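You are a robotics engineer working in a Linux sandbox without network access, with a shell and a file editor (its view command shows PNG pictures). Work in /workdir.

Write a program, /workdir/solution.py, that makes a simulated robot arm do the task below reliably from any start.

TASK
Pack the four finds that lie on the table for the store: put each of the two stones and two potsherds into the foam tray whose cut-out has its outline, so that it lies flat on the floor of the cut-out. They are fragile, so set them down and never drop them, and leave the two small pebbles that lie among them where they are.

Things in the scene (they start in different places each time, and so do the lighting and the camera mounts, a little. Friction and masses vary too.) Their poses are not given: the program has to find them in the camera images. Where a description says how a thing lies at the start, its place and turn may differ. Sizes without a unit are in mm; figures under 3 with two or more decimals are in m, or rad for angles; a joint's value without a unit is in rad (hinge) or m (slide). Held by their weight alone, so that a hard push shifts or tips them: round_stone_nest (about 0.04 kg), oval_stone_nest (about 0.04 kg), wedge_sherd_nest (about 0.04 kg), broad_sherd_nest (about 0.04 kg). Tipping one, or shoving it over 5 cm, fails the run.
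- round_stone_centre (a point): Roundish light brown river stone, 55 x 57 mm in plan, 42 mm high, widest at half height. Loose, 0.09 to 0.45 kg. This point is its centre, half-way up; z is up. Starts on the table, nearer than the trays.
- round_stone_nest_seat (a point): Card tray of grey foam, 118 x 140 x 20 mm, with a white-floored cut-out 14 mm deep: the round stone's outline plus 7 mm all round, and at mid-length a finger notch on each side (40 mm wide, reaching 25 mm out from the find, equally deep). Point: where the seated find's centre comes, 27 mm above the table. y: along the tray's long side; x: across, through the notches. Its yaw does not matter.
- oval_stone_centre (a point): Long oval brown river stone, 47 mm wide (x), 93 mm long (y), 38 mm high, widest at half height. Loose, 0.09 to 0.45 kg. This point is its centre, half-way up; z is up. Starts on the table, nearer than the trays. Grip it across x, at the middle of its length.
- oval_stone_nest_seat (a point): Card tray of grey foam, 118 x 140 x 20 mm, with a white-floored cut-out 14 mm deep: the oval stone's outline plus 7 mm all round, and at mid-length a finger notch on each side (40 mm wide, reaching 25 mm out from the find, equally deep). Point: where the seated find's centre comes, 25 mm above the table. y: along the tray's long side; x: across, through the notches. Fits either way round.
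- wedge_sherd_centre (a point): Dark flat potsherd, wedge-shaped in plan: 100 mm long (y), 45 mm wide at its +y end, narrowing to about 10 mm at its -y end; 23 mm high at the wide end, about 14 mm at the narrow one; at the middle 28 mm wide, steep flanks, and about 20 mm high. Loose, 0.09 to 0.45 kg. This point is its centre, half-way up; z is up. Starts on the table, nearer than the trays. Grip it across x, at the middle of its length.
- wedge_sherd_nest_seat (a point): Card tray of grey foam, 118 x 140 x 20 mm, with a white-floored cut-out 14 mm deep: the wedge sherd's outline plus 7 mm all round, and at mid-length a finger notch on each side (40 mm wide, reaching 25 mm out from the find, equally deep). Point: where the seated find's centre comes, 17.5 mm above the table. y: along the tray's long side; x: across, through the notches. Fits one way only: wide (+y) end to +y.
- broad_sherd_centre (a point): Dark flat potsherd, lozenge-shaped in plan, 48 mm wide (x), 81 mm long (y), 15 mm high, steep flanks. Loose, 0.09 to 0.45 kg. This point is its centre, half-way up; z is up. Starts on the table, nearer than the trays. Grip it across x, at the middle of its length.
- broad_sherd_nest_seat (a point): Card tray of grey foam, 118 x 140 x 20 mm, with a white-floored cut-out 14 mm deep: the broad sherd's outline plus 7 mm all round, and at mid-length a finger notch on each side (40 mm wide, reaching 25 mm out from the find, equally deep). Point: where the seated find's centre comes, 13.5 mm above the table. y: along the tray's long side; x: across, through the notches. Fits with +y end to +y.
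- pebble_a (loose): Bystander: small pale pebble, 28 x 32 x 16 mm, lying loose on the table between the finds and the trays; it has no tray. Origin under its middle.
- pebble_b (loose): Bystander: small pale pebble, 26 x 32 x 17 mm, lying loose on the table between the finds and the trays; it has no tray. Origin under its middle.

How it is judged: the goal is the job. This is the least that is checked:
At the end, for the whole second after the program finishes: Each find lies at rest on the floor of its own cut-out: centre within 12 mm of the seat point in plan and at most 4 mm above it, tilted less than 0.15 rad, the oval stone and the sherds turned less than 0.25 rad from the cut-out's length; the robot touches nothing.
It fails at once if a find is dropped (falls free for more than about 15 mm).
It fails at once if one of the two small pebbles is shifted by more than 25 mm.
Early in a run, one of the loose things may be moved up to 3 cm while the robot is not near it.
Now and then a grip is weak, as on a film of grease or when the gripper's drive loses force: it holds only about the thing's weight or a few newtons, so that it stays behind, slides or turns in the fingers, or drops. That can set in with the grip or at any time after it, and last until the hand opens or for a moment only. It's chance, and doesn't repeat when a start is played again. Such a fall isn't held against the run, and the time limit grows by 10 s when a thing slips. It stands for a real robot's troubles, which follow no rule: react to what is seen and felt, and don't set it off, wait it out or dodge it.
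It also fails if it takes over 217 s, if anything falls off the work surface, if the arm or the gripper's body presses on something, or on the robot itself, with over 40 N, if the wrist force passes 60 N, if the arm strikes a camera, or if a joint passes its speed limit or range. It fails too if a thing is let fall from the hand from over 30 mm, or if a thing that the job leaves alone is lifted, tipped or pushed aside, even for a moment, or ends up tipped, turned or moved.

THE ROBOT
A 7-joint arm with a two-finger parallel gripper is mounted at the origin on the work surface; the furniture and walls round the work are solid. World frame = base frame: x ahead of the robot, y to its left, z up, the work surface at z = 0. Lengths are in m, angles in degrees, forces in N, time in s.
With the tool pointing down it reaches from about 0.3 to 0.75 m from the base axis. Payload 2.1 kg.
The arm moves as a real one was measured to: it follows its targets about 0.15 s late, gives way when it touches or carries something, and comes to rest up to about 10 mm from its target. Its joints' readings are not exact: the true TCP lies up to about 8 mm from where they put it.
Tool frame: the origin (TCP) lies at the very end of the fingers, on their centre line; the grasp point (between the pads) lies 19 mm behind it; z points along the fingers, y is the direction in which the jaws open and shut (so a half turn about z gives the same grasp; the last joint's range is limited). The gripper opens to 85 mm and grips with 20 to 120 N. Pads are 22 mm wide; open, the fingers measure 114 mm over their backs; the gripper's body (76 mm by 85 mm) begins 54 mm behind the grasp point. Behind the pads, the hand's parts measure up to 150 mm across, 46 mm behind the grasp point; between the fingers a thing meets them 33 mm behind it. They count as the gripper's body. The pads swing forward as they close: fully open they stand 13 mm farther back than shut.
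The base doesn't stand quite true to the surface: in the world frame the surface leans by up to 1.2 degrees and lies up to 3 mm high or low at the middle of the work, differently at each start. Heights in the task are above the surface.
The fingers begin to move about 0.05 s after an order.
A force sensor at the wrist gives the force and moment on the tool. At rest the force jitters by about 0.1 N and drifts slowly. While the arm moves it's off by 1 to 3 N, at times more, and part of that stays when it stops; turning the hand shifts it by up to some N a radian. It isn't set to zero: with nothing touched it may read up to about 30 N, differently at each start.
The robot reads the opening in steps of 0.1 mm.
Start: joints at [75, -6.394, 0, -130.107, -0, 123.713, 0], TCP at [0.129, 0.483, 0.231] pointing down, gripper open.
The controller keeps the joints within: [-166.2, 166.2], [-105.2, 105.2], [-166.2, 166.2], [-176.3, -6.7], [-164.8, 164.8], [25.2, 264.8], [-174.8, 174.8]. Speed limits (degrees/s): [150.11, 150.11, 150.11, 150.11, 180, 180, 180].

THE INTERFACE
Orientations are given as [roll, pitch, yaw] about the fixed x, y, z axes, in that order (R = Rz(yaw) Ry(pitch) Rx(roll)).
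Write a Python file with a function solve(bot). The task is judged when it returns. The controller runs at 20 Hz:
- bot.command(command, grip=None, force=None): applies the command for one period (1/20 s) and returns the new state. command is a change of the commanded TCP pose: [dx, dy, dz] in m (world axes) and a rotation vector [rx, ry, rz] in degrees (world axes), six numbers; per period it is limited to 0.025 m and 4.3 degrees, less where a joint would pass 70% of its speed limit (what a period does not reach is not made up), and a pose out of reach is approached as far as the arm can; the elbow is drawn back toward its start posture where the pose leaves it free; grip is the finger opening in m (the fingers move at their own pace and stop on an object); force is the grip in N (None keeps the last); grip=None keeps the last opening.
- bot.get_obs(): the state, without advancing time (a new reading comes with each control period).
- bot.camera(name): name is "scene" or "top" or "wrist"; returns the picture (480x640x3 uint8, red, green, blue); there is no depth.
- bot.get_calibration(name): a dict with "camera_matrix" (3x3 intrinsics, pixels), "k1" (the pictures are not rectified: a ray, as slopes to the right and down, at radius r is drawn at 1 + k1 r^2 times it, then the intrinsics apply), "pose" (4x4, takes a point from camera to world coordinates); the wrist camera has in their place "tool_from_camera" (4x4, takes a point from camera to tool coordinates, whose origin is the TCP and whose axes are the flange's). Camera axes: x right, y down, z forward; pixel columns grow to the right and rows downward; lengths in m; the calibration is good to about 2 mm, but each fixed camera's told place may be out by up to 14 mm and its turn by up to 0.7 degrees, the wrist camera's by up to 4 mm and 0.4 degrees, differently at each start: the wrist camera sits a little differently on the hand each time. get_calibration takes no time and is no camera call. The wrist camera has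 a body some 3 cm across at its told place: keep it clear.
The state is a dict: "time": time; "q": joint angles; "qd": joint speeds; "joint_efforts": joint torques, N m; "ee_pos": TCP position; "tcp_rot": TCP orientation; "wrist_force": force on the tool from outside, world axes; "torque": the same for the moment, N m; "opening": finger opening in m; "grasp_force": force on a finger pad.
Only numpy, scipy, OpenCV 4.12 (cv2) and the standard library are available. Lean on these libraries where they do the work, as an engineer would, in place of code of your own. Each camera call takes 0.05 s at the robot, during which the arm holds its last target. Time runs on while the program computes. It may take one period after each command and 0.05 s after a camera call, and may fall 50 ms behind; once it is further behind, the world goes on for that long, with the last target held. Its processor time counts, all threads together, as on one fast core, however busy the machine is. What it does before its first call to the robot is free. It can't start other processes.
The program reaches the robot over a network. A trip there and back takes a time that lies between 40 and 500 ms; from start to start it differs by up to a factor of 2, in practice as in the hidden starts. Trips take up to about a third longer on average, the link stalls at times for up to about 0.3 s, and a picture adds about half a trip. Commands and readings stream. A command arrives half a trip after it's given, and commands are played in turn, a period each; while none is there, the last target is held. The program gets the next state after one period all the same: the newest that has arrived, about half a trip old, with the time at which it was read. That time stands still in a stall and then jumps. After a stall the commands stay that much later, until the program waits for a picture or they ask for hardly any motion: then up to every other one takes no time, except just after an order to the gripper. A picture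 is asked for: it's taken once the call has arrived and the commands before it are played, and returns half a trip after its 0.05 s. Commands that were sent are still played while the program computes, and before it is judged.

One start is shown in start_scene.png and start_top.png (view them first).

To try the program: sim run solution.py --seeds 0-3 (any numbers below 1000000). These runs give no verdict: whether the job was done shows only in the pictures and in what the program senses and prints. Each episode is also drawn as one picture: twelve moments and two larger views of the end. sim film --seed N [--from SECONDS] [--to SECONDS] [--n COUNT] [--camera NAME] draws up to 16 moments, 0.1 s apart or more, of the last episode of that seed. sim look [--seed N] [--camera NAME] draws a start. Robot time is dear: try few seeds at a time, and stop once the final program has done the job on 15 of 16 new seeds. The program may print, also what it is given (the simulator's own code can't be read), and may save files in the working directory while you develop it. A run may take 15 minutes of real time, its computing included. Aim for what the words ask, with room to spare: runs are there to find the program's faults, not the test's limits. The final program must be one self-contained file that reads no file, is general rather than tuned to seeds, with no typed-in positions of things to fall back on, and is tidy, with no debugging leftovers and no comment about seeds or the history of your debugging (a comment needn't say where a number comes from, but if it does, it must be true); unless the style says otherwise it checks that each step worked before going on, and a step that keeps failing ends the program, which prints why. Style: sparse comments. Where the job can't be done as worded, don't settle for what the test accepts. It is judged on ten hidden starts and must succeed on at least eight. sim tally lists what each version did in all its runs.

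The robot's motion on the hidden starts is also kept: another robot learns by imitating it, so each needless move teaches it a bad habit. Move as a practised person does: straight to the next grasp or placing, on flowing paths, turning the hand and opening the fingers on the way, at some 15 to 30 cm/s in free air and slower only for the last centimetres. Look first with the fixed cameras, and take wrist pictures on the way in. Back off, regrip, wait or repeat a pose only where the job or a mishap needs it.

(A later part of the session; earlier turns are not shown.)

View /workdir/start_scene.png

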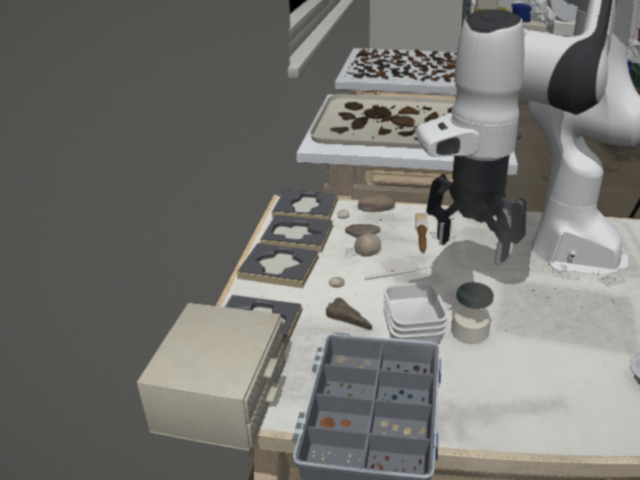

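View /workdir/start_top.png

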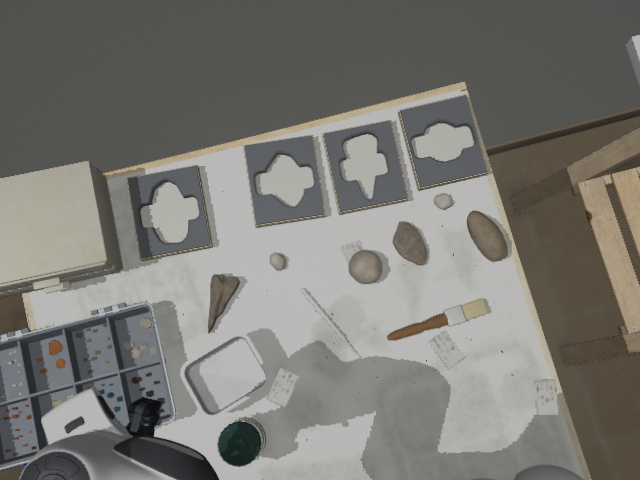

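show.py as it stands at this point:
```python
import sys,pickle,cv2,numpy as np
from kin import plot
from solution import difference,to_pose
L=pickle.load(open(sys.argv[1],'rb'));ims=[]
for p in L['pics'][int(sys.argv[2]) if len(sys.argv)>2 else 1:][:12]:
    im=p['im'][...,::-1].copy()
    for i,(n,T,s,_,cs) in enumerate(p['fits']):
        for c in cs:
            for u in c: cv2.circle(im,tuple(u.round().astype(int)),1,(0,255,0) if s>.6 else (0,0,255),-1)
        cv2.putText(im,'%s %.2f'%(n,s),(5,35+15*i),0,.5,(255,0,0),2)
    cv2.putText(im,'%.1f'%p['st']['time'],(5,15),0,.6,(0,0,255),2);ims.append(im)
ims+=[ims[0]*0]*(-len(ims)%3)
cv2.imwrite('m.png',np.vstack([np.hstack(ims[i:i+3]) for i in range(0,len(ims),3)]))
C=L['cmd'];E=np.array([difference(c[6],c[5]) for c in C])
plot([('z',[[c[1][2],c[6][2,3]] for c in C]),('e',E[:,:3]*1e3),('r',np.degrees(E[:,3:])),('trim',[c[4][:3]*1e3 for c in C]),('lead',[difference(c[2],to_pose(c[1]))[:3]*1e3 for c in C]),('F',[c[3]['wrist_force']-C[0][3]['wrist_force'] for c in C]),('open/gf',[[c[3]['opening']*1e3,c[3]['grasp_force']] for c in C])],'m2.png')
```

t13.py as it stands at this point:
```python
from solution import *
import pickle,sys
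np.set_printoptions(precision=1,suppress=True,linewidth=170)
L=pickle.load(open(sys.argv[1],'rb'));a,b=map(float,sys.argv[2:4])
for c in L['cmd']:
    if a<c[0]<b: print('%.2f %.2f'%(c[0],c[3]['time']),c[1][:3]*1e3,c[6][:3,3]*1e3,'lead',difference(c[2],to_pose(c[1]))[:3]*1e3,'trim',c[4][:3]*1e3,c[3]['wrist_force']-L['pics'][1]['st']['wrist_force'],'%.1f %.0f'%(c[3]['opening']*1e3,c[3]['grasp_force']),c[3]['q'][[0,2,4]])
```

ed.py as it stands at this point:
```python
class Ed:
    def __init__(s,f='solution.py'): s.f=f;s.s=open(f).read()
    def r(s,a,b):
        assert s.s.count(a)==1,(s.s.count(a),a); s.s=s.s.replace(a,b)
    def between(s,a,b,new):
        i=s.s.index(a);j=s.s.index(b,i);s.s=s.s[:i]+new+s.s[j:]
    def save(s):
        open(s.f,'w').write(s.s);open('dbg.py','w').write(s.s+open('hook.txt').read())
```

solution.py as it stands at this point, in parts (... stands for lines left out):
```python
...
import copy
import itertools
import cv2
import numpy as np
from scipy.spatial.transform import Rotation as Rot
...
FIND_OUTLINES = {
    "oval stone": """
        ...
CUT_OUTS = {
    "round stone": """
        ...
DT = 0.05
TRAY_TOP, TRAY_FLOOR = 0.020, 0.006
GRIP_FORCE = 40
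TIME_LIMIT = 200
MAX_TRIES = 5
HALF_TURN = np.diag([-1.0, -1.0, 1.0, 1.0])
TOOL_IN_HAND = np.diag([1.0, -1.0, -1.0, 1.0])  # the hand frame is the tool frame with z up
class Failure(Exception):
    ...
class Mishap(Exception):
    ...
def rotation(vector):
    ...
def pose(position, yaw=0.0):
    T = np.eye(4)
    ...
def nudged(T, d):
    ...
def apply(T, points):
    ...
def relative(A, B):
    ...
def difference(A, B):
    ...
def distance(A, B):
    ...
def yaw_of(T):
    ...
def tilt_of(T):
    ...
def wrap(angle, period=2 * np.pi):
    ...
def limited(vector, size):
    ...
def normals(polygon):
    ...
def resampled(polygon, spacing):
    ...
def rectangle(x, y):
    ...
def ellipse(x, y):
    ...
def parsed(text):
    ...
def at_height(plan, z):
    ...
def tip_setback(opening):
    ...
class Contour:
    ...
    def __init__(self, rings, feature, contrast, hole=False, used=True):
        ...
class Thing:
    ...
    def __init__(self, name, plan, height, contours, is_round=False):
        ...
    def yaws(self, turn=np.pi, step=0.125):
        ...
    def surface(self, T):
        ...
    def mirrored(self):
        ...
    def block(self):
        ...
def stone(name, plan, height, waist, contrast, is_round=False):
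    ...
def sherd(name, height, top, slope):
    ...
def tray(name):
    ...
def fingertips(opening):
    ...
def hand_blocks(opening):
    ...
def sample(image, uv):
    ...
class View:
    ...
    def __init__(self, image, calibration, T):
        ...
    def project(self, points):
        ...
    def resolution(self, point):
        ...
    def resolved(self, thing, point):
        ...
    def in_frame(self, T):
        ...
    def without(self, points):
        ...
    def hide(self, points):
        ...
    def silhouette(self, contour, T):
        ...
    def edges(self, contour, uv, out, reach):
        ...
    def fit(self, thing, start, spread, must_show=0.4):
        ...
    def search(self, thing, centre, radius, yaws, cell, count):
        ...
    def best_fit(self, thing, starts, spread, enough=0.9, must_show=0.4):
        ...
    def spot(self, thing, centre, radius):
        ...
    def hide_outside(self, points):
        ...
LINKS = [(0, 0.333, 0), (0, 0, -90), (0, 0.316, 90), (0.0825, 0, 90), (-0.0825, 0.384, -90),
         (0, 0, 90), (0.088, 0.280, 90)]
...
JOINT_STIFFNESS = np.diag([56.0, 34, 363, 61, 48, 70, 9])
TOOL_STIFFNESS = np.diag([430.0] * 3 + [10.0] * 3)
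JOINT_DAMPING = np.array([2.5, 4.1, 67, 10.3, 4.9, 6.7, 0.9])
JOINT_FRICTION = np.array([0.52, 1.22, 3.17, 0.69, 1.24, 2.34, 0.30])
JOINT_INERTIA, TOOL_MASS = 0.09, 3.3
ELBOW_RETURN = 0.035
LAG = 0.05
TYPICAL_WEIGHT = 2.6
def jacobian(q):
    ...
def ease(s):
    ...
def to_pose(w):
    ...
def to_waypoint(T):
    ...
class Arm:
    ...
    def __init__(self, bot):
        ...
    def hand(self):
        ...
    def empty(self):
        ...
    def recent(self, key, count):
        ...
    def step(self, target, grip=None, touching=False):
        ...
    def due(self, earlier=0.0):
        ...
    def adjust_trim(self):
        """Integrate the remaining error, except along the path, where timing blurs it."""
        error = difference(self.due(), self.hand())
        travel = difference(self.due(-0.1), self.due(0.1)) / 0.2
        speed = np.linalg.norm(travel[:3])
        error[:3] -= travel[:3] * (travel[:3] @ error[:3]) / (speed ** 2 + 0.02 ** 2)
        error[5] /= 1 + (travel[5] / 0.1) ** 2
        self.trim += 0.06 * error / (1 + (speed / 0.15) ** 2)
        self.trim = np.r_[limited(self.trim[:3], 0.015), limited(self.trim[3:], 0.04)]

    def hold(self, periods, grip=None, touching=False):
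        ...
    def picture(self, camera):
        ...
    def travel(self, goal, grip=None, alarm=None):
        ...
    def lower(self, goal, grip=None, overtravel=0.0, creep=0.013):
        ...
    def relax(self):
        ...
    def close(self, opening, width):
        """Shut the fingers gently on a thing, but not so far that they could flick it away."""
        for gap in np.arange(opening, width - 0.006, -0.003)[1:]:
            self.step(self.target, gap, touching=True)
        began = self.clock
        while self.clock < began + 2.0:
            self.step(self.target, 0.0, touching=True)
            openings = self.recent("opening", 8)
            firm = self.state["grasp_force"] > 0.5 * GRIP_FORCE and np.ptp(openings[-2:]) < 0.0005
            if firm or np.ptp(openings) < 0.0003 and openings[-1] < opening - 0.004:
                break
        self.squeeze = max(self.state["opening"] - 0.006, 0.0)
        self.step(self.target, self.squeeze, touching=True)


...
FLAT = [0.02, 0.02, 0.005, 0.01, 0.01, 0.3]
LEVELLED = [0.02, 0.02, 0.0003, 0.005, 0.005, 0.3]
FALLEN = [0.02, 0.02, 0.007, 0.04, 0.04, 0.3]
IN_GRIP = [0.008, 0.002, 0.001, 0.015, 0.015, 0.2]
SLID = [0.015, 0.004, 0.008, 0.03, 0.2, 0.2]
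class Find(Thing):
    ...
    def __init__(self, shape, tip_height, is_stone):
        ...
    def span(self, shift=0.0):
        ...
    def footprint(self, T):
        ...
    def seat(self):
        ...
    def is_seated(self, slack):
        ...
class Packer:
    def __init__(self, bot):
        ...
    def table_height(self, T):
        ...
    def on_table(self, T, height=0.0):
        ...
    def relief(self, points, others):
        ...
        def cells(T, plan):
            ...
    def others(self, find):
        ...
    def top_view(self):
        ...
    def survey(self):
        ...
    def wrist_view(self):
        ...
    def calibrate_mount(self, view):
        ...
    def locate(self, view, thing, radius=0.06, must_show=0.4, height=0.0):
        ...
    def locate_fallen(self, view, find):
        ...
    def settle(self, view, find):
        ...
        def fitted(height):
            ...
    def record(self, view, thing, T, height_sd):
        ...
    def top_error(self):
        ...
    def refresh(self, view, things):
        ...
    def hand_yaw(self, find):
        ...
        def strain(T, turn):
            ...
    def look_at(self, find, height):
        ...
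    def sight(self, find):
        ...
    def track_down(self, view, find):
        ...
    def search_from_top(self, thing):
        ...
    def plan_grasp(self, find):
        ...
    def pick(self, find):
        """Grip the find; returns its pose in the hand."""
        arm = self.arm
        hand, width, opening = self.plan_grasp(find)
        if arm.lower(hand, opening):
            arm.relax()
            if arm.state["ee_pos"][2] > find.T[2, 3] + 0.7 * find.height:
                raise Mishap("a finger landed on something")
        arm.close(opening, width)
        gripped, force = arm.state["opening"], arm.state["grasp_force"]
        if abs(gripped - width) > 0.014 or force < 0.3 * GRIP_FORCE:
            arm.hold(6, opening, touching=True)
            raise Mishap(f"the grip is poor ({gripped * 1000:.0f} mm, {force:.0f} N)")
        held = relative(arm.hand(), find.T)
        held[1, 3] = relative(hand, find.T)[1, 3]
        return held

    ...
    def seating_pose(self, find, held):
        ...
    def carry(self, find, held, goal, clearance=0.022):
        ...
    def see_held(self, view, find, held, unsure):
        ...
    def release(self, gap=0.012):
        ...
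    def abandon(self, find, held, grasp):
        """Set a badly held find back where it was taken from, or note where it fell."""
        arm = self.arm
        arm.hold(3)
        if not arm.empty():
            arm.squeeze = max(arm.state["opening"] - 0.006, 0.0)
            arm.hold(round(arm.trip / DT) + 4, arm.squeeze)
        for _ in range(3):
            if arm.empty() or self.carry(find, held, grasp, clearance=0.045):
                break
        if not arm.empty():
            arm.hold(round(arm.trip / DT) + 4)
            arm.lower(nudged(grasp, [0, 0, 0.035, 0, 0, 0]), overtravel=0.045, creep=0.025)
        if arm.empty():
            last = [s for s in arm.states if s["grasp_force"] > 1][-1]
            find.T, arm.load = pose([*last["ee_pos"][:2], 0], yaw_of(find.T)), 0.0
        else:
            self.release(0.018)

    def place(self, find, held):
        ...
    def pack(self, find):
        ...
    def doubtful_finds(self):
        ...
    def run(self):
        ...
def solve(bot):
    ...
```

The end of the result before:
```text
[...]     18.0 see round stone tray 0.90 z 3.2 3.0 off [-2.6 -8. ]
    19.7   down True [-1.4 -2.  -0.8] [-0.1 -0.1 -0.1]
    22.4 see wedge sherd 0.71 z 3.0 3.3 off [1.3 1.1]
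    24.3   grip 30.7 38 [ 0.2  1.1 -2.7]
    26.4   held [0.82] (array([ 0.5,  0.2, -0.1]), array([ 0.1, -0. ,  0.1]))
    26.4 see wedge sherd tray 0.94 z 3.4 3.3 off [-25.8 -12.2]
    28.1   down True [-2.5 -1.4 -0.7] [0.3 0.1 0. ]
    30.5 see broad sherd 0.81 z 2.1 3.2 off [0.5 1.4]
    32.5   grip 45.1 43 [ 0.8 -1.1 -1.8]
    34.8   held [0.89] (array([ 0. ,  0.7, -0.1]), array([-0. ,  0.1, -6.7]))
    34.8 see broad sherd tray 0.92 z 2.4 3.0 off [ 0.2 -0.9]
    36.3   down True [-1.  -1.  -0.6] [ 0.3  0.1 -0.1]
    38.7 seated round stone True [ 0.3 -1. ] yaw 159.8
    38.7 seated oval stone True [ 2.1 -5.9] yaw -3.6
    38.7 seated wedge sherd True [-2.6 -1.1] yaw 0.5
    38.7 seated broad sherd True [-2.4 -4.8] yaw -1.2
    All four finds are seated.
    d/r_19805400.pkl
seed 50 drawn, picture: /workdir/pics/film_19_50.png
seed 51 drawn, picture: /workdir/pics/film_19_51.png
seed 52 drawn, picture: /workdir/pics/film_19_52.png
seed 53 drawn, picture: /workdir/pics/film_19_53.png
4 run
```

```bash
cd /workdir; python3 show.py d/r_19806100.pkl; python3 t13.py d/r_19806100.pkl 37.6 41.3 | cut -c1-150 | awk 'NR%2==0'; python3 t13.py d/r_19806100.pkl 23 26.5 | cut -c1-150 | awk 'NR%3==0'
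```

View /workdir/m2.png

```text
37.70 37.70 [612.   44.4  45.7] [499.4   7.5  50.7] lead [ 2.5 -1.3 -0.1] trim [ 0.6 -1.8  0.3] [-1.2  0.4 -2.9] 29.8 39 [ 3.7 -2.7  1.3]
37.80 37.80 [615.1  45.5  45.7] [522.4  15.   47.9] lead [ 0.9 -1.   1.6] trim [ 0.6 -1.9  0.1] [-0.7 -0.3 -3.7] 29.8 39 [ 3.7 -2.   1.1]
37.90 37.90 [615.3  45.6  45.7] [548.1  23.   44.7] lead [ 1.  -0.7  2.3] trim [ 0.6 -1.9  0.1] [-0.8  0.4 -4.6] 29.8 39 [ 3.7 -1.3  0.9]
38.00 38.00 [615.3  45.6  45.7] [572.5  30.7  42.6] lead [ 1.4 -0.7  2.5] trim [ 0.6 -1.9  0.1] [ 0.5 -0.3 -4.2] 29.8 39 [ 3.7 -0.7  0.7]
38.88 38.88 [615.4  45.5  44.7] [615.6  46.2  43.4] lead [ 2.8 -0.9  1.5] trim [ 0.6 -2.   0.3] [-0.3 -0.2 -3.5] 29.8 39 [ 4.3 -0.   0.1]
38.98 38.98 [615.5  44.6  39.7] [615.6  46.2  43.5] lead [ 5.9 -1.9  0.7] trim [ 0.6 -2.   0.6] [-0.3 -0.2 -3.7] 29.8 39 [ 4.3 -0.   0.1]
39.08 39.08 [615.8  42.9  31.2] [615.6  46.3  43.4] lead [ 8.9 -3.   0.4] trim [ 0.6 -2.1  0.9] [-0.3 -0.2 -3.6] 29.8 39 [ 4.3 -0.   0.1]
39.17 39.17 [616.   41.6  23.9] [615.6  46.2  43.4] lead [ 8.6 -3.6  1.6] trim [ 0.5 -2.2  1.1] [-0.3 -0.1 -3.7] 29.8 39 [ 4.3 -0.   0.1]
39.27 39.27 [616.   41.3  18.5] [615.6  46.3  43.4] lead [ 8.1 -4.   1.5] trim [ 0.5 -2.3  1.4] [-0.3 -0.2 -3.7] 29.8 39 [ 4.3 -0.   0.1]
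39.38 39.38 [616.   41.3  14.6] [615.6  46.2  43.5] lead [ 7.7 -4.3  1.4] trim [ 0.5 -2.4  1.6] [-0.3 -0.2 -3.6] 29.8 39 [ 4.3 -0.   0.1]
39.48 39.48 [616.   41.3  11.6] [615.3  46.2  42.8] lead [ 7.4 -4.4  1.2] trim [ 0.4 -2.5  1.7] [ 0.  -0.3 -3.3] 29.8 39 [ 4.3 -0.   0.1]
39.58 39.58 [616.   41.3   9.5] [614.5  45.4  39.2] lead [ 7.2 -4.5  1. ] trim [ 0.5 -2.6  1.7] [-0.6  0.3 -3. ] 29.8 39 [ 4.3 -0.1  0.1]
39.67 39.67 [616.   41.3   7.9] [615.5  42.7  31.8] lead [ 7.1 -4.5  0.9] trim [ 0.6 -2.6  1.7] [-0.3 -0.3 -3.1] 29.8 39 [ 4.1 -0.1  0.1]
39.77 39.77 [616.   41.3   6.6] [615.4  39.3  22.8] lead [ 7.1 -4.4  0.7] trim [ 0.6 -2.6  1.7] [-0.3 -0.7 -3.8] 29.8 39 [ 3.8 -0.2  0.1]
39.88 39.88 [616.   41.3   5.3] [614.9  37.7  15.5] lead [ 7.1 -4.1  0.7] trim [ 0.7 -2.3  1.7] [-0.  -0.7 -4.1] 29.8 39 [ 3.7 -0.2  0.1]
39.98 39.98 [616.   41.3   4. ] [614.7  37.6  11.4] lead [ 7.3 -3.6  0.7] trim [ 0.8 -1.9  1.8] [-0.2 -0.2 -4. ] 29.8 39 [ 3.7 -0.2  0.1]
40.08 40.08 [616.   41.3   2.7] [614.7  37.6   9.5] lead [ 7.3 -3.4  0.7] trim [ 0.9 -1.7  1.8] [-0.4 -0.5 -3.8] 29.8 39 [ 3.7 -0.2  0.1]
40.17 40.17 [616.   41.3   1.4] [614.7  37.6   8.4] lead [ 7.3 -3.3  0.7] trim [ 0.9 -1.7  1.8] [-0.1 -0.4 -3.8] 29.8 39 [ 3.7 -0.2  0.1]
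40.27 40.27 [616.   41.3   0.1] [614.7  37.5   7.2] lead [ 7.3 -3.3  0.7] trim [ 0.9 -1.7  1.8] [-0.3 -0.5 -3. ] 29.8 39 [ 3.7 -0.2  0.1]
40.38 40.38 [616.   41.3  -1.2] [614.9  37.6   7. ] lead [ 7.3 -3.3  0.7] trim [ 0.9 -1.7  1.8] [-0.8 -0.2 -1.3] 29.8 39 [ 3.7 -0.2  0.1]
40.48 40.48 [616.   41.3  -2.5] [615.1  37.5   6.9] lead [ 7.3 -3.2  0.7] trim [ 0.9 -1.7  1.8] [-0.9 -0.1 -0.2] 29.8 39 [ 3.7 -0.2  0.1]
40.58 40.58 [616.   41.3   4.1] [615.2  37.6   6.9] lead [ 1.4 -3.7  6.7] trim [ 0.9 -1.7  1.8] [-1.3 -0.3  0.9] 29.8 39 [ 3.7 -0.2  0.1]
40.67 40.67 [616.   41.3   5.9] [615.3  37.6   6.8] lead [ 1.  -3.7  5.1] trim [ 0.9 -1.7  1.8] [-1.5 -0.2  2. ] 29.8 39 [ 3.7 -0.2  0.1]
40.77 40.77 [616.   41.3   5.9] [615.4  37.6   6.8] lead [ 0.1 -3.7  2.7] trim [ 0.9 -1.7  1.8] [-1.9 -0.3  3.2] 29.8 39 [ 3.7 -0.2  0.1]
40.88 40.88 [616.   41.3   6. ] [615.5  37.6   6.7] lead [-0.5 -3.7  3.9] trim [ 0.9 -1.7  1.8] [-2.  -0.2  4.4] 29.8 40 [ 3.7 -0.2  0.1]
40.98 40.98 [616.   41.3   8.2] [615.6  37.6   6.7] lead [-4.  -4.   7.6] trim [ 0.9 -1.7  1.8] [-2.3 -0.4  5.7] 29.8 40 [ 3.7 -0.2  0.1]
41.08 41.08 [616.   41.3  15.1] [615.8  37.6   6.8] lead [-5.4 -4.1  7.5] trim [ 0.9 -1.7  1.8] [-1.4 -0.2  1.5] 29.8 39 [ 3.7 -0.2  0.1]
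41.17 41.17 [616.   41.3  28.2] [615.9  37.6   6.9] lead [-6.9 -4.3  6.8] trim [ 0.9 -1.7  1.8] [-0.2 -0.2 -2.6] 30.3 20 [ 3.7 -0.2  0.1]
41.27 41.27 [616.   41.3  47.2] [616.   37.6   7. ] lead [-8.1 -4.4  5.5] trim [ 0.9 -1.7  1.8] [-0.6  0.1 -0.1] 41.5 0 [ 3.7 -0.2  0.1]
23.12 23.12 [385.5 335.1  91.2] [497.7 313.1  93.7] lead [ 1.9 -0.9  2.5] trim [ 1.4 -0.9 -0.8] [ 0.7  0.  -0.2] 63.3 0 [31.3  0.9 -0.6]
23.27 23.27 [383.8 335.4  91.2] [461.1 321.9  91.2] lead [1.3 0.1 1.2] trim [ 1.4 -0.8 -0.9] [-1.1 -0.5  0.8] 63.3 0 [33.8  1.2 -1. ]
23.42 23.42 [383.8 335.4  91.2] [424.3 328.9  89.9] lead [ 1.4 -0.5  1.1] trim [ 1.4 -0.8 -0.9] [-0.   0.6  0.1] 63.3 0 [36.   1.9 -1.4]
24.37 24.37 [383.5 335.6  85.2] [384.6 333.2  90.1] lead [ 2.9  1.  -3.5] trim [ 1.3 -0.4 -0.7] [-0.1 -0.2  0. ] 63.3 0 [38.4  2.6 -1.5]
24.52 24.52 [382.8 336.3  70.2] [384.6 333.2  90.1] lead [ 5.   1.9 -5.8] trim [ 1.1 -0.1 -0.5] [-0.1 -0.2  0. ] 63.3 0 [38.4  2.6 -1.5]
24.67 24.67 [382.6 336.4  48.2] [384.6 333.3  90.1] lead [ 5.6  3.  -4.5] trim [ 1.   0.3 -0.3] [-0.2 -0.1 -0. ] 63.3 0 [38.4  2.6 -1.5]
24.82 24.82 [382.6 336.4  30.6] [384.5 333.1  89.8] lead [ 5.8  4.  -4. ] trim [ 0.9  0.7 -0.2] [0.1 0.2 0.1] 63.3 0 [38.4  2.6 -1.5]
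24.97 24.97 [382.6 336.4  19.3] [383.2 332.4  84.3] lead [ 5.7  4.7 -4.9] trim [ 0.8  1.2 -0.2] [-0.3 -0.2  0.3] 63.3 0 [38.4  2.6 -1.5]
25.12 25.12 [382.6 336.4  12.2] [382.  333.4  67.2] lead [ 5.1  4.7 -5.2] trim [ 0.8  1.6 -0.2] [0.3 0.2 0.9] 63.3 0 [38.5  2.6 -1.5]
25.27 25.27 [382.6 336.4   7.7] [380.9 334.6  44.1] lead [ 4.8  4.7 -5.5] trim [ 0.9  1.8 -0.2] [-0.4 -0.  -0.3] 63.3 0 [38.6  2.6 -1.5]
25.42 25.42 [382.6 336.4   4.8] [380.3 334.6  25. ] lead [ 4.7  4.8 -5.6] trim [ 1.2  2.  -0.2] [-0.4 -0.5 -1.2] 63.3 0 [38.7  2.5 -1.5]
25.57 25.57 [382.6 336.4   4.4] [381.2 335.8  14.8] lead [ 4.4  4.7 -5.7] trim [ 1.3  2.1 -0.2] [ 0.1 -0.2 -0.2] 63.3 0 [38.8  2.4 -1.5]
25.72 25.72 [382.6 336.4   4.4] [381.4 336.4   8.7] lead [ 4.2  4.7 -5.7] trim [ 1.3  2.1 -0.2] [-0.4 -0.1  0.1] 63.3 0 [38.9  2.3 -1.5]
25.87 25.87 [382.6 336.4   4.4] [381.2 336.4   4.5] lead [ 4.1  4.8 -5.7] trim [ 1.3  2.1 -0.2] [-0.5 -0.2  0.1] 63.3 0 [39.   2.2 -1.5]
26.02 26.02 [382.6 336.4   4.4] [381.4 336.5   1.9] lead [ 4.2  4.8 -5.7] trim [ 1.3  2.1 -0.2] [-0.3 -0.1 -0.3] 59.9 0 [39.   2.1 -1.5]
26.17 26.17 [382.6 336.4   4.4] [382.  337.6   1.7] lead [ 4.3  4.7 -5.6] trim [ 1.3  2.1 -0.2] [-0.9  1.4  1.2] 50.9 1 [39.1  2.1 -1.5]
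26.32 26.32 [382.6 336.4   4.4] [382.9 339.5   2.7] lead [ 4.2  4.7 -5.6] trim [ 1.3  2.1 -0.2] [-0.7  0.3  2. ] 45.4 41 [39.2  2.2 -1.5]
26.47 26.47 [382.6 336.4   5.8] [383.2 339.2   2.7] lead [2.9 3.5 3.1] trim [ 1.3  2.1 -0.2] [-0.6  0.3  2.5] 45.4 41 [39.2  2.1 -1.5]
```

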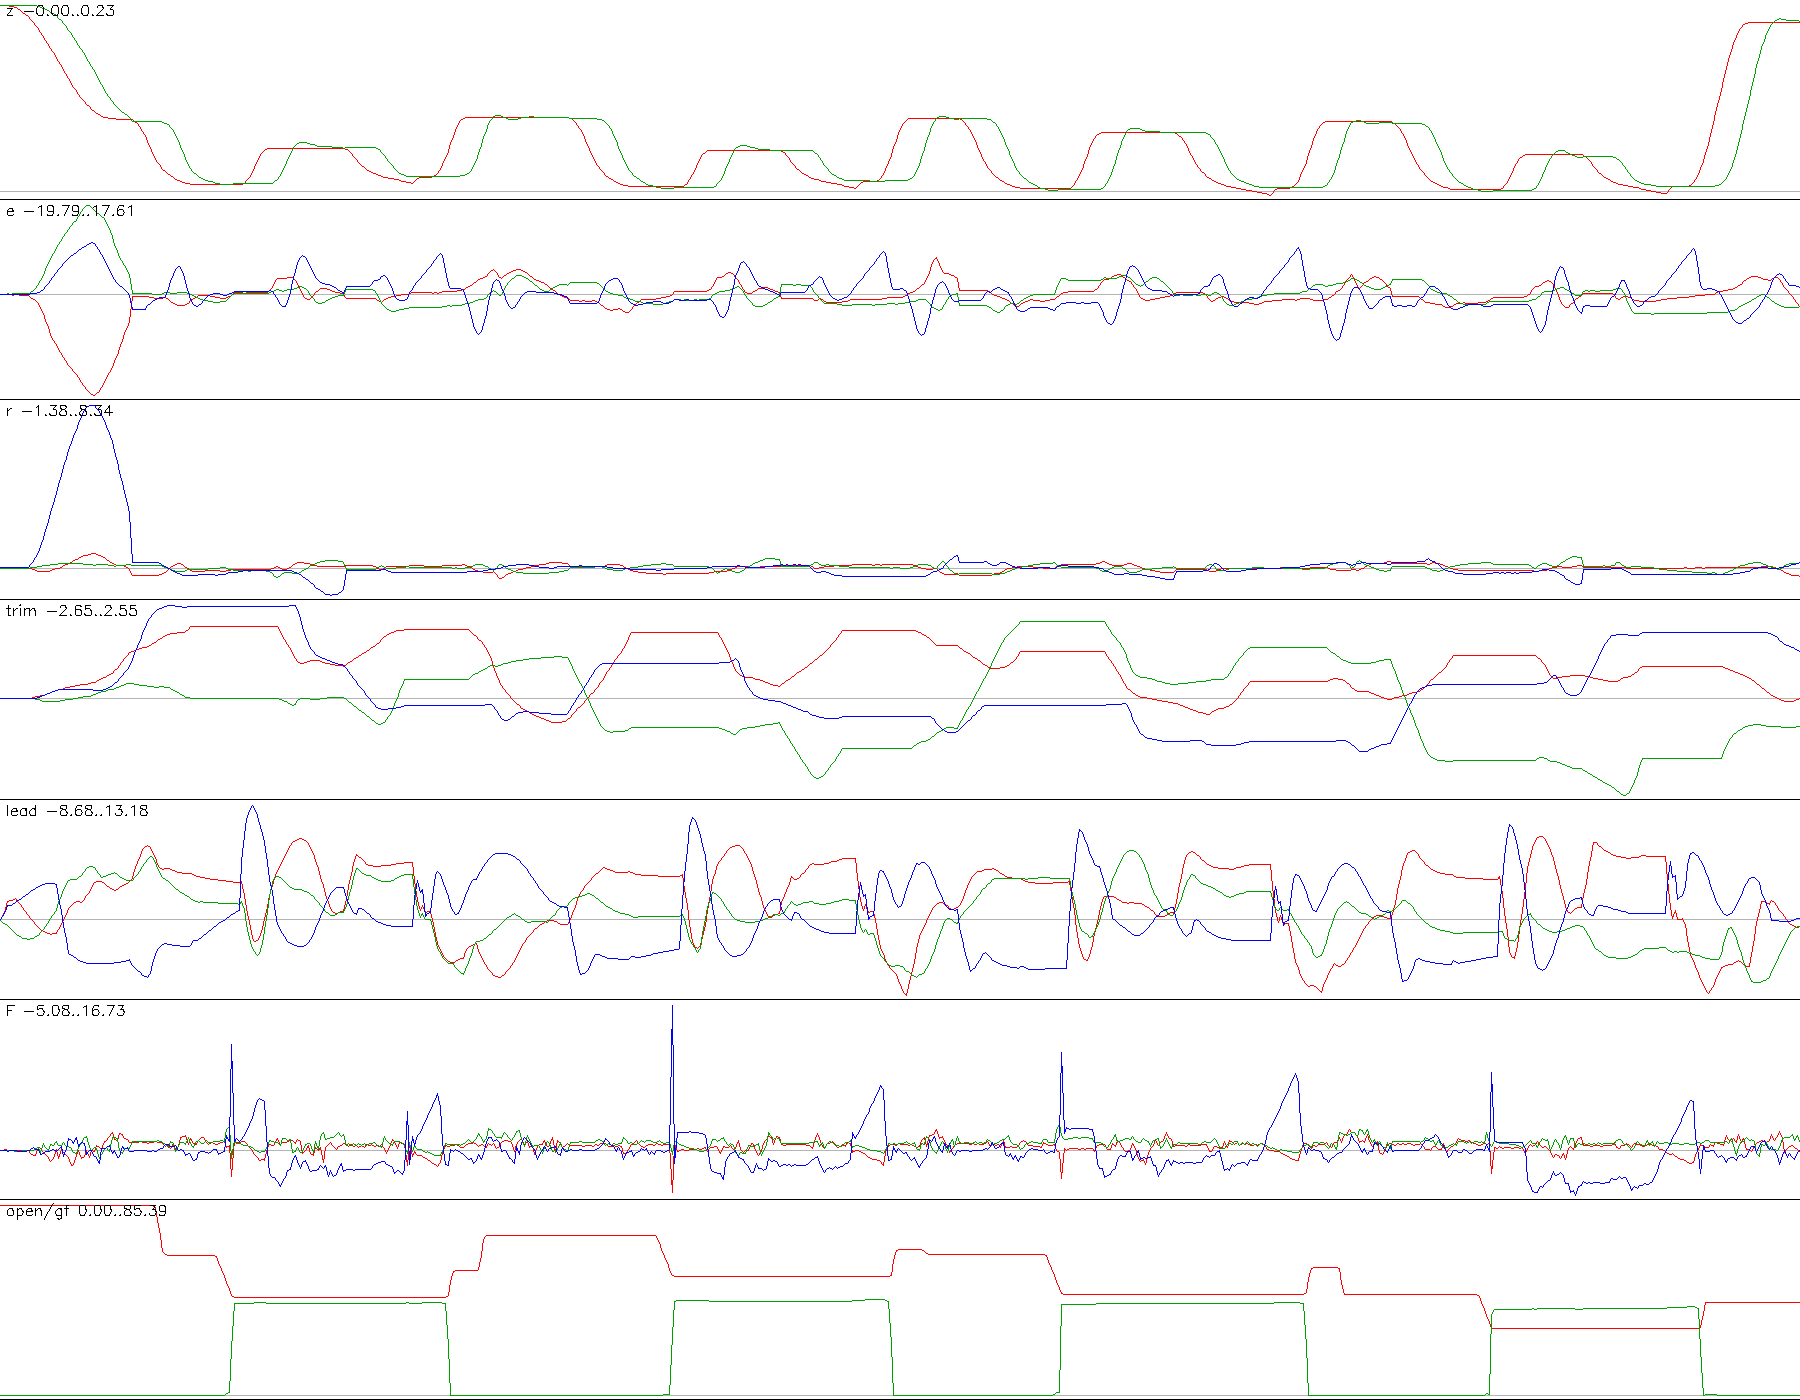

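```bash
cd /workdir; python3 - <<'E'
from ed import *
e=Ed()
e.r('''        self.trim += 0.06 * error / (1 + (speed / 0.15) ** 2)
''','''        self.trim += 0.06 * error / (1 + (speed / 0.15) ** 2)
        self.trim *= 1 - 0.3 * min(np.linalg.norm(travel[:2]), 0.3)
''')
e.r('''"""Integrate the remaining error, except along the path, where timing blurs it."""''','''"""Integrate the error across the path, and forget it on moving elsewhere."""''')
e.r("            self.step(self.target, 0.0, touching=True)\n","            self.step(self.target, width - 0.012, touching=True)\n")
e.r('''        if abs(gripped - width) > 0.014 or force''','''        if gripped > width + 0.008 or force''')
e.r("self.squeeze = max(self.state[\"opening\"] - 0.006, 0.0)\n        self.step(self.target, self.squeeze, touching=True)\n","""self.tighten(1)

    def tighten(self, periods):
        self.squeeze = max(self.state["opening"] - 0.006, 0.0)
        self.hold(periods, self.squeeze, touching=True)
""")
e.r('''            arm.squeeze = max(arm.state["opening"] - 0.006, 0.0)
            arm.hold(round(arm.trip / DT) + 4, arm.squeeze)
''','''            arm.tighten(round(arm.trip / DT) + 4)
''')
e.r('''            arm.hold(round(arm.trip / DT) + 4)
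            arm.lower''','''            arm.hold(round(arm.trip / DT) + 4)  # the force sensor must read the hand at rest
            arm.lower''')
e.save()
E
awk 'length>100{print FILENAME":"NR": "$0}' solution.py; sed -n '55,420p' solution.py
```

```text
solution.py:549:         side_time = 0.4 + max(np.linalg.norm(sideways[:2]) / 0.1, np.linalg.norm(sideways[3:]) / 0.7)
solution.py:639:             Find(stone("round stone", ellipse(0.028, 0.028), 0.042, 0.021, 0.035, True), 0.011, True),
solution.py:819:                     raise Failure(f"the {find.name} fell upside down, and the hand cannot turn it over")
solution.py:884:         held = nudged(pose(apply(held, centre), 0 if find.is_round else yaw_of(held)), [0, 0, 0, *lean])
solution.py:908:         starts = [pose([x, 0, 0], turn) @ held for x in (0, -0.01, 0.01) for turn in (0, -0.15, 0.15)]
solution.py:952:             seen = self.see_held(view, find, held, caught or not find.lies_level) if carried else None
        20.4,38.2 19.2,43.2 15.7,47.1 10.3,48.7 -12.8,48.1 -18.1,44.7 -20.2,38.9 -20.5,27.5
        -21.8,23.3 -41.5,5.3 -47.4,-4.3""",
}
DT = 0.05
TRAY_TOP, TRAY_FLOOR = 0.020, 0.006
GRIP_FORCE = 40
TIME_LIMIT = 200
MAX_TRIES = 5
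HALF_TURN = np.diag([-1.0, -1.0, 1.0, 1.0])
TOOL_IN_HAND = np.diag([1.0, -1.0, -1.0, 1.0])  # the hand frame is the tool frame with z up


class Failure(Exception):
    """A step kept failing."""


class Mishap(Exception):
    """One try at a find went wrong."""


# ---------------------------------------------------------------- geometry

def rotation(vector):
    return cv2.Rodrigues(np.array(vector, float))[0]


def pose(position, yaw=0.0):
    T = np.eye(4)
    T[:3, :3], T[:3, 3] = rotation([0, 0, yaw]), position
    return T


def nudged(T, d):
    """T shifted by d[:3] and turned about its own origin by d[3:], in world axes."""
    out = T.copy()
    out[:3, :3] = rotation(d[3:]) @ T[:3, :3]
    out[:3, 3] += d[:3]
    return out


def apply(T, points):
    return points @ T[:3, :3].T + T[:3, 3]


def relative(A, B):
    return np.linalg.inv(A) @ B


def difference(A, B):
    """The nudge that takes B to A."""
    return np.r_[A[:3, 3] - B[:3, 3], Rot.from_matrix(A[:3, :3] @ B[:3, :3].T).as_rotvec()]


def distance(A, B):
    return np.linalg.norm(A[:2, 3] - B[:2, 3])


def yaw_of(T):
    return np.arctan2(T[1, 0] - T[0, 1], T[0, 0] + T[1, 1])


def tilt_of(T):
    """The turn about a level axis that takes the vertical to T's z axis."""
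    axis = np.cross([0, 0, 1], T[:3, 2])
    size = np.linalg.norm(axis)
    return axis * np.arctan2(size, T[2, 2]) / (size + 1e-12)


def wrap(angle, period=2 * np.pi):
    return (angle + period / 2) % period - period / 2


def limited(vector, size):
    return vector * min(1.0, size / (np.linalg.norm(vector) + 1e-12))


def normals(polygon):
    along = np.roll(polygon, -1, 0) - np.roll(polygon, 1, 0)
    out = along[:, ::-1] * [1, -1] * np.sign(cv2.contourArea(polygon.astype("f4"), True))
    return out / (np.linalg.norm(out, axis=1, keepdims=True) + 1e-12)


def resampled(polygon, spacing):
    loop = np.r_[polygon, polygon[:1]]
    s = np.r_[0, np.cumsum(np.linalg.norm(np.diff(loop, axis=0), axis=1))]
    t = np.arange(spacing / 2, s[-1], spacing)
    return np.c_[np.interp(t, s, loop[:, 0]), np.interp(t, s, loop[:, 1])]


def rectangle(x, y):
    return np.array([[x, y], [-x, y], [-x, -y], [x, -y]])


def ellipse(x, y):
    a = np.linspace(0, 2 * np.pi, 48, endpoint=False)
    return np.c_[x * np.cos(a), y * np.sin(a)]


def parsed(text):
    return np.array([pair.split(",") for pair in text.split()], float) / 1000


def at_height(plan, z):
    return np.c_[plan, np.zeros(len(plan)) + z]


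def tip_setback(opening):
    """How far the fingertips stand behind the TCP."""
    return 0.0567 - np.sqrt(0.057 ** 2 - (opening / 2 - 0.0055) ** 2)


# ---------------------------------------------------------------- shapes

class Contour:
    """Stacked rings whose outermost (for a hole: innermost) image is an edge in the picture.

    Going outward, the picture's `feature` falls by about `contrast` or more (rises if negative).
    """

    def __init__(self, rings, feature, contrast, hole=False, used=True):
        self.rings, self.feature, self.contrast = np.array(rings), feature, contrast
        self.side = -1 if hole else 1
        self.used = np.ones(self.rings.shape[1], bool) & used


class Thing:
    """A shape and its pose as last seen. A round one's turn and tilt are not measured."""

    def __init__(self, name, plan, height, contours, is_round=False):
        self.name, self.plan, self.height = name, plan, height
        self.contours, self.is_round = contours, is_round
        self.T = None
        self.seen_close = False

    def yaws(self, turn=np.pi, step=0.125):
        about = 0.0 if self.T is None else yaw_of(self.T)
        return about + (np.zeros(1) if self.is_round else np.arange(-turn, turn + 0.001, step))

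    def surface(self, T):
        return apply(T, self.contours[0].rings.reshape(-1, 3))

    def mirrored(self):
        contours = [Contour(c.rings * [1, -1, 1], c.feature, c.contrast) for c in self.contours]
        other = Thing(self.name, self.plan * [1, -1], self.height, contours)
        other.T = self.T
        return other

    def block(self):
        return apply(self.T, np.r_[at_height(self.plan, 0), at_height(self.plan, self.height)])


def stone(name, plan, height, waist, contrast, is_round=False):
    plan = resampled(plan, 0.003)
    rings = [at_height(plan * np.cos(a), waist + height / 2 * np.sin(a))
             for a in np.radians(np.arange(-60, 61, 12))]
    return Thing(name, plan, height, [Contour(rings, "red", contrast)], is_round)


def sherd(name, height, top, slope):
    plan = resampled(parsed(FIND_OUTLINES[name]), 0.003)
    rings = [at_height(plan, 0.0045), at_height(plan, top + slope * plan[:, 0])]
    return Thing(name, plan, height, [Contour(rings, "red", 0.05)])


def tray(name):
    hole = resampled(parsed(CUT_OUTS[name]), 0.004)
    foam = resampled(rectangle(0.0683, 0.0572), 0.008)
    return Thing(name + " tray", rectangle(0.070, 0.059), TRAY_TOP, [
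        Contour([at_height(hole, TRAY_FLOOR), at_height(hole, TRAY_TOP)], "light", 0.25, True),
        Contour([at_height(foam, TRAY_TOP)], "tan", -0.10)])


def fingertips(opening):
    """The tips' edges that stand out against the background, in the hand frame."""
    contours = []
    for side in (1, -1):
        tip = resampled(rectangle(0.008, 0.0034), 0.001)
        used = ((tip[:, 0] < -0.0079) & (abs(tip[:, 1]) < 0.0026)
                | (tip[:, 1] * side < -0.0033) & (abs(tip[:, 0]) < 0.006))
        ring = at_height(tip + [0, side * (opening / 2 + 0.0034)], tip_setback(opening))
        contours.append(Contour([ring], "light", -0.5, used=used))
    return Thing("fingertips", None, 0.0, contours)


def hand_blocks(opening):
    """Convex blocks that cover the gripper as the wrist camera sees it, in the hand frame."""
    y, z = opening / 2, tip_setback(opening)
    sections = [[(0.009, y - 0.001, y + 0.008, z), (0.012, y - 0.001, y + 0.009, z + 0.012),
                 (0.012, y - 0.001, y + 0.016, z + 0.040)],
                [(0.013, y, y + 0.020, z + 0.040), (0.017, 0.018, 0.065, 0.085)],
                [(0.008, y, y + 0.040, z + 0.048), (0.008, 0.04, 0.085, 0.095)],
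                [(0.010, 0.0, 0.03, 0.076), (0.038, 0.0, 0.045, 0.109)]]
    return [np.array([[x, side * v, h] for w, y0, y1, h in block
                      for x in (-w, w) for v in (y0, y1)])
            for block in sections for side in (1, -1)]


# ---------------------------------------------------------------- vision

def sample(image, uv):
    return cv2.remap(image, uv.astype("f4"), None, cv2.INTER_LINEAR,
                     borderMode=cv2.BORDER_REPLICATE)


class View:
    """One picture and the camera's pose. Colour ratios hardly change in shadow."""

    def __init__(self, image, calibration, T):
        self.K, self.k1, self.T = calibration["camera_matrix"], calibration["k1"], T
        self.rgb = cv2.GaussianBlur(image.astype("f4"), (0, 0), 0.9) + 4
        r, g, b = cv2.split(cv2.log(self.rgb))
        self.features = {"light": g, "red": r - g, "tan": r - b}
        self.hidden = np.ones(g.shape, "u1")
        self.hidden[4:-4, 4:-4] = 0

    def project(self, points):
        p = (points - self.T[:3, 3]) @ self.T[:3, :3]
        s = np.clip(p[..., :2] / np.maximum(p[..., 2:], 0.01), -1.8, 1.8)
        return s * (1 + self.k1 * (s * s).sum(-1, keepdims=True)) * self.K[0, 0] + self.K[:2, 2]

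    def resolution(self, point):
        return self.K[0, 0] / np.linalg.norm(point - self.T[:3, 3]) / 1000

    def resolved(self, thing, point):
        """From afar only a thing's main contour is clear."""
        return thing.contours if self.resolution(point) > 0.72 else thing.contours[:1]

    def in_frame(self, T):
        view = copy.copy(self)
        view.T = relative(T, self.T)
        return view

    def without(self, points):
        view = copy.copy(self)
        view.hidden = self.hidden.copy()
        view.hide(points)
        return view

    def hide(self, points):
        hull = cv2.convexHull(self.project(points).round().astype("i4"))
        cv2.fillConvexPoly(self.hidden, hull, 1)
        cv2.polylines(self.hidden, [hull], True, 1, 7)

    def silhouette(self, contour, T):
        rings = apply(T, contour.rings)
        uv = self.project(rings)
        level = np.argmax(contour.side * (uv * normals(uv.mean(0))).sum(-1), 0)
        pick = level, np.arange(len(level))
        return rings[pick], uv[pick], normals(uv[pick])

    def edges(self, contour, uv, out, reach):
        """Offset in pixels along `out` to the best edge near each point, and its strength."""
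        t = np.arange(-reach - 2, reach + 2.1, 0.5)
        lines = [uv[:, None] + t[:, None] * out[:, None] + k * out[:, None, ::-1] * [1, -1]
                 for k in (-1.5, 0, 1.5)]
        level = sum(sample(self.features[contour.feature], line) for line in lines) / 3
        step = (level[:, 1:-7] - level[:, 7:-1]) / contour.contrast
        if contour.feature == "tan":
            slope = np.maximum(step, 0)
        else:
            colour = sum(sample(self.rgb, line) for line in lines)
            slope = np.linalg.norm(colour[:, 3:-5] - colour[:, 5:-3], axis=2)
        t = t[4:-4]
        best = np.argmax(step * (1 - 0.3 * abs(t) / reach), 1)
        gap = t - t[best][:, None]
        weight = slope ** 4 * np.exp(-(gap / 2) ** 2) * (abs(gap) <= 3) + 1e-12
        return (weight * t).sum(1) / weight.sum(1), np.clip(step.max(1), 0, 1)

    def fit(self, thing, start, spread, must_show=0.4):
        """Robustly fit the pose, given its spread about `start`; returns pose and score 0..1."""
        T, spread = start, np.array(spread, float)
        if thing.is_round:
            spread[3:] = 1e-4
        px_per_mm, contours = self.resolution(start[:3, 3]), self.resolved(thing, start[:3, 3])
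        for reach in np.maximum(2, np.round(np.array([7, 5, 3, 2, 2]) * px_per_mm)):
            rows = []
            for contour in contours:
                points, uv, out = self.silhouette(contour, T)
                shown = contour.used & (sample(self.hidden, uv[None])[0] == 0)
                moves = [np.eye(3)[k] + 0 * points for k in range(3)]
                moves += [np.cross(axis, points - T[:3, 3]) for axis in np.eye(3)]
                J = ((self.project(points + 1e-4 * np.array(moves)) - uv) * out).sum(-1).T / 1e-4
                offset, strength = self.edges(contour, uv, out, reach)
                rows.append((J[shown], offset[shown], strength[shown]))
            J, offset, strength = map(np.concatenate, zip(*rows))
            d, prior = np.zeros(6), difference(start, T)
            for scale in (reach, reach / 2, reach / 4, reach / 4):
                w = 0.4 * strength ** 2 / (1 + ((offset - J @ d) / scale) ** 2) ** 2
                d = np.linalg.solve(J.T * w @ J + np.diag(spread ** -2),
                                    J.T * w @ offset + prior / spread ** 2)
            T = nudged(T, d)
        tolerance = max(1.0, 1.4 * px_per_mm) * (1.5 if thing.is_round else 1.0)
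        agreement = strength * np.exp(-((offset - J @ d) / tolerance) ** 2)
        total = sum(c.used.sum() for c in contours)
        return T, agreement.sum() / max(len(agreement), must_show * total)

    def search(self, thing, centre, radius, yaws, cell, count):
        """The best few flat poses near `centre`, by matching outlines to a plan view."""
        half = int(np.abs(thing.plan).max() * 1.35 / cell) + 4
        steps = int(radius / cell)
        axis = np.arange(-steps - half, steps + half + 1) * cell
        x, y = np.meshgrid(centre[0] + axis, centre[1] + axis)
        size, eye = 2 * steps + 1, self.T[:3, 3]
        scores = np.zeros((len(yaws), size, size), "i2")
        for contour in self.resolved(thing, centre):
            z = centre[2] + contour.rings[..., 2].mean()
            uv = self.project(np.dstack([x, y, np.full_like(x, z)]))
            plan = cv2.GaussianBlur(sample(self.features[contour.feature], uv), (0, 0), 0.9)
            fy, fx = np.gradient(-plan / np.float32(contour.contrast))
            gain = 100 * (sample(self.hidden, uv) == 0) / (np.hypot(fx, fy) + 0.25)
            fall = [np.maximum(gain * (fx * np.cos(a) + fy * np.sin(a)), 0).astype("i2")
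                    for a in np.arange(16, dtype="f4") * np.pi / 8]
            for score, yaw in zip(scores, yaws):
                rays = self.silhouette(contour, pose(centre, yaw))[0] - eye
                outline = (eye + rays * (z - eye[2]) / rays[:, 2:] - centre)[:, :2]
                facing = np.round(np.arctan2(*normals(outline).T[::-1]) * 8 / np.pi)
                cells = np.c_[np.round(outline / cell) + half, facing % 16].astype(int)
                for u, v, k in cells.clip(0, [2 * half, 2 * half, 15]):
                    score += fall[k][v:v + size, u:u + size]
        near = int(0.012 / cell)
        for _ in range(count):
            k, v, u = np.unravel_index(scores.argmax(), scores.shape)
            yield pose(centre + cell * np.array([u - steps, v - steps, 0]), yaws[k])
            scores[abs(wrap(yaws - yaws[k])) < 0.6,
                   max(v - near, 0):v + near + 1, max(u - near, 0):u + near + 1] = -30000

    def best_fit(self, thing, starts, spread, enough=0.9, must_show=0.4):
        best = None, -1.0
        for start in starts:
            best = max(best, self.fit(thing, start, spread, must_show), key=lambda f: f[1])
            if best[1] > enough:
                break
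        return best

    def spot(self, thing, centre, radius):
        """Find a thing in a distant view, where its apparent size says little about height."""
        yaws = thing.yaws(step=np.pi / 12)
        starts = self.search(thing, centre, radius, yaws, 0.003 if radius < 0.35 else 0.004, 12)
        spread = [0.03, 0.03, 0.05, 1e-3, 1e-3, 0.3]
        T, _ = self.best_fit(thing, starts, spread, 0.8, 0.8)
        T, score = self.best_fit(thing, [T, T @ HALF_TURN], spread, 1.0, 0.8)
        ray = T[:3, 3] - self.T[:3, 3]
        return pose(T[:3, 3] + ray * (centre[2] - T[2, 3]) / ray[2], yaw_of(T)), score

    def hide_outside(self, points):
        inside = np.zeros_like(self.hidden)
        cv2.fillConvexPoly(inside, cv2.convexHull(self.project(points).astype("i4")), 1)
        self.hidden[inside == 0] = 1


# ---------------------------------------------------------------- motion

LINKS = [(0, 0.333, 0), (0, 0, -90), (0, 0.316, 90), (0.0825, 0, 90), (-0.0825, 0.384, -90),
         (0, 0, 90), (0.088, 0.280, 90)]
# The arm's give and joint friction, fitted to recorded moves.
JOINT_STIFFNESS = np.diag([56.0, 34, 363, 61, 48, 70, 9])
TOOL_STIFFNESS = np.diag([430.0] * 3 + [10.0] * 3)
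JOINT_DAMPING = np.array([2.5, 4.1, 67, 10.3, 4.9, 6.7, 0.9])
JOINT_FRICTION = np.array([0.52, 1.22, 3.17, 0.69, 1.24, 2.34, 0.30])
JOINT_INERTIA, TOOL_MASS = 0.09, 3.3
ELBOW_RETURN = 0.035
LAG = 0.05
TYPICAL_WEIGHT = 2.6


def jacobian(q):
```

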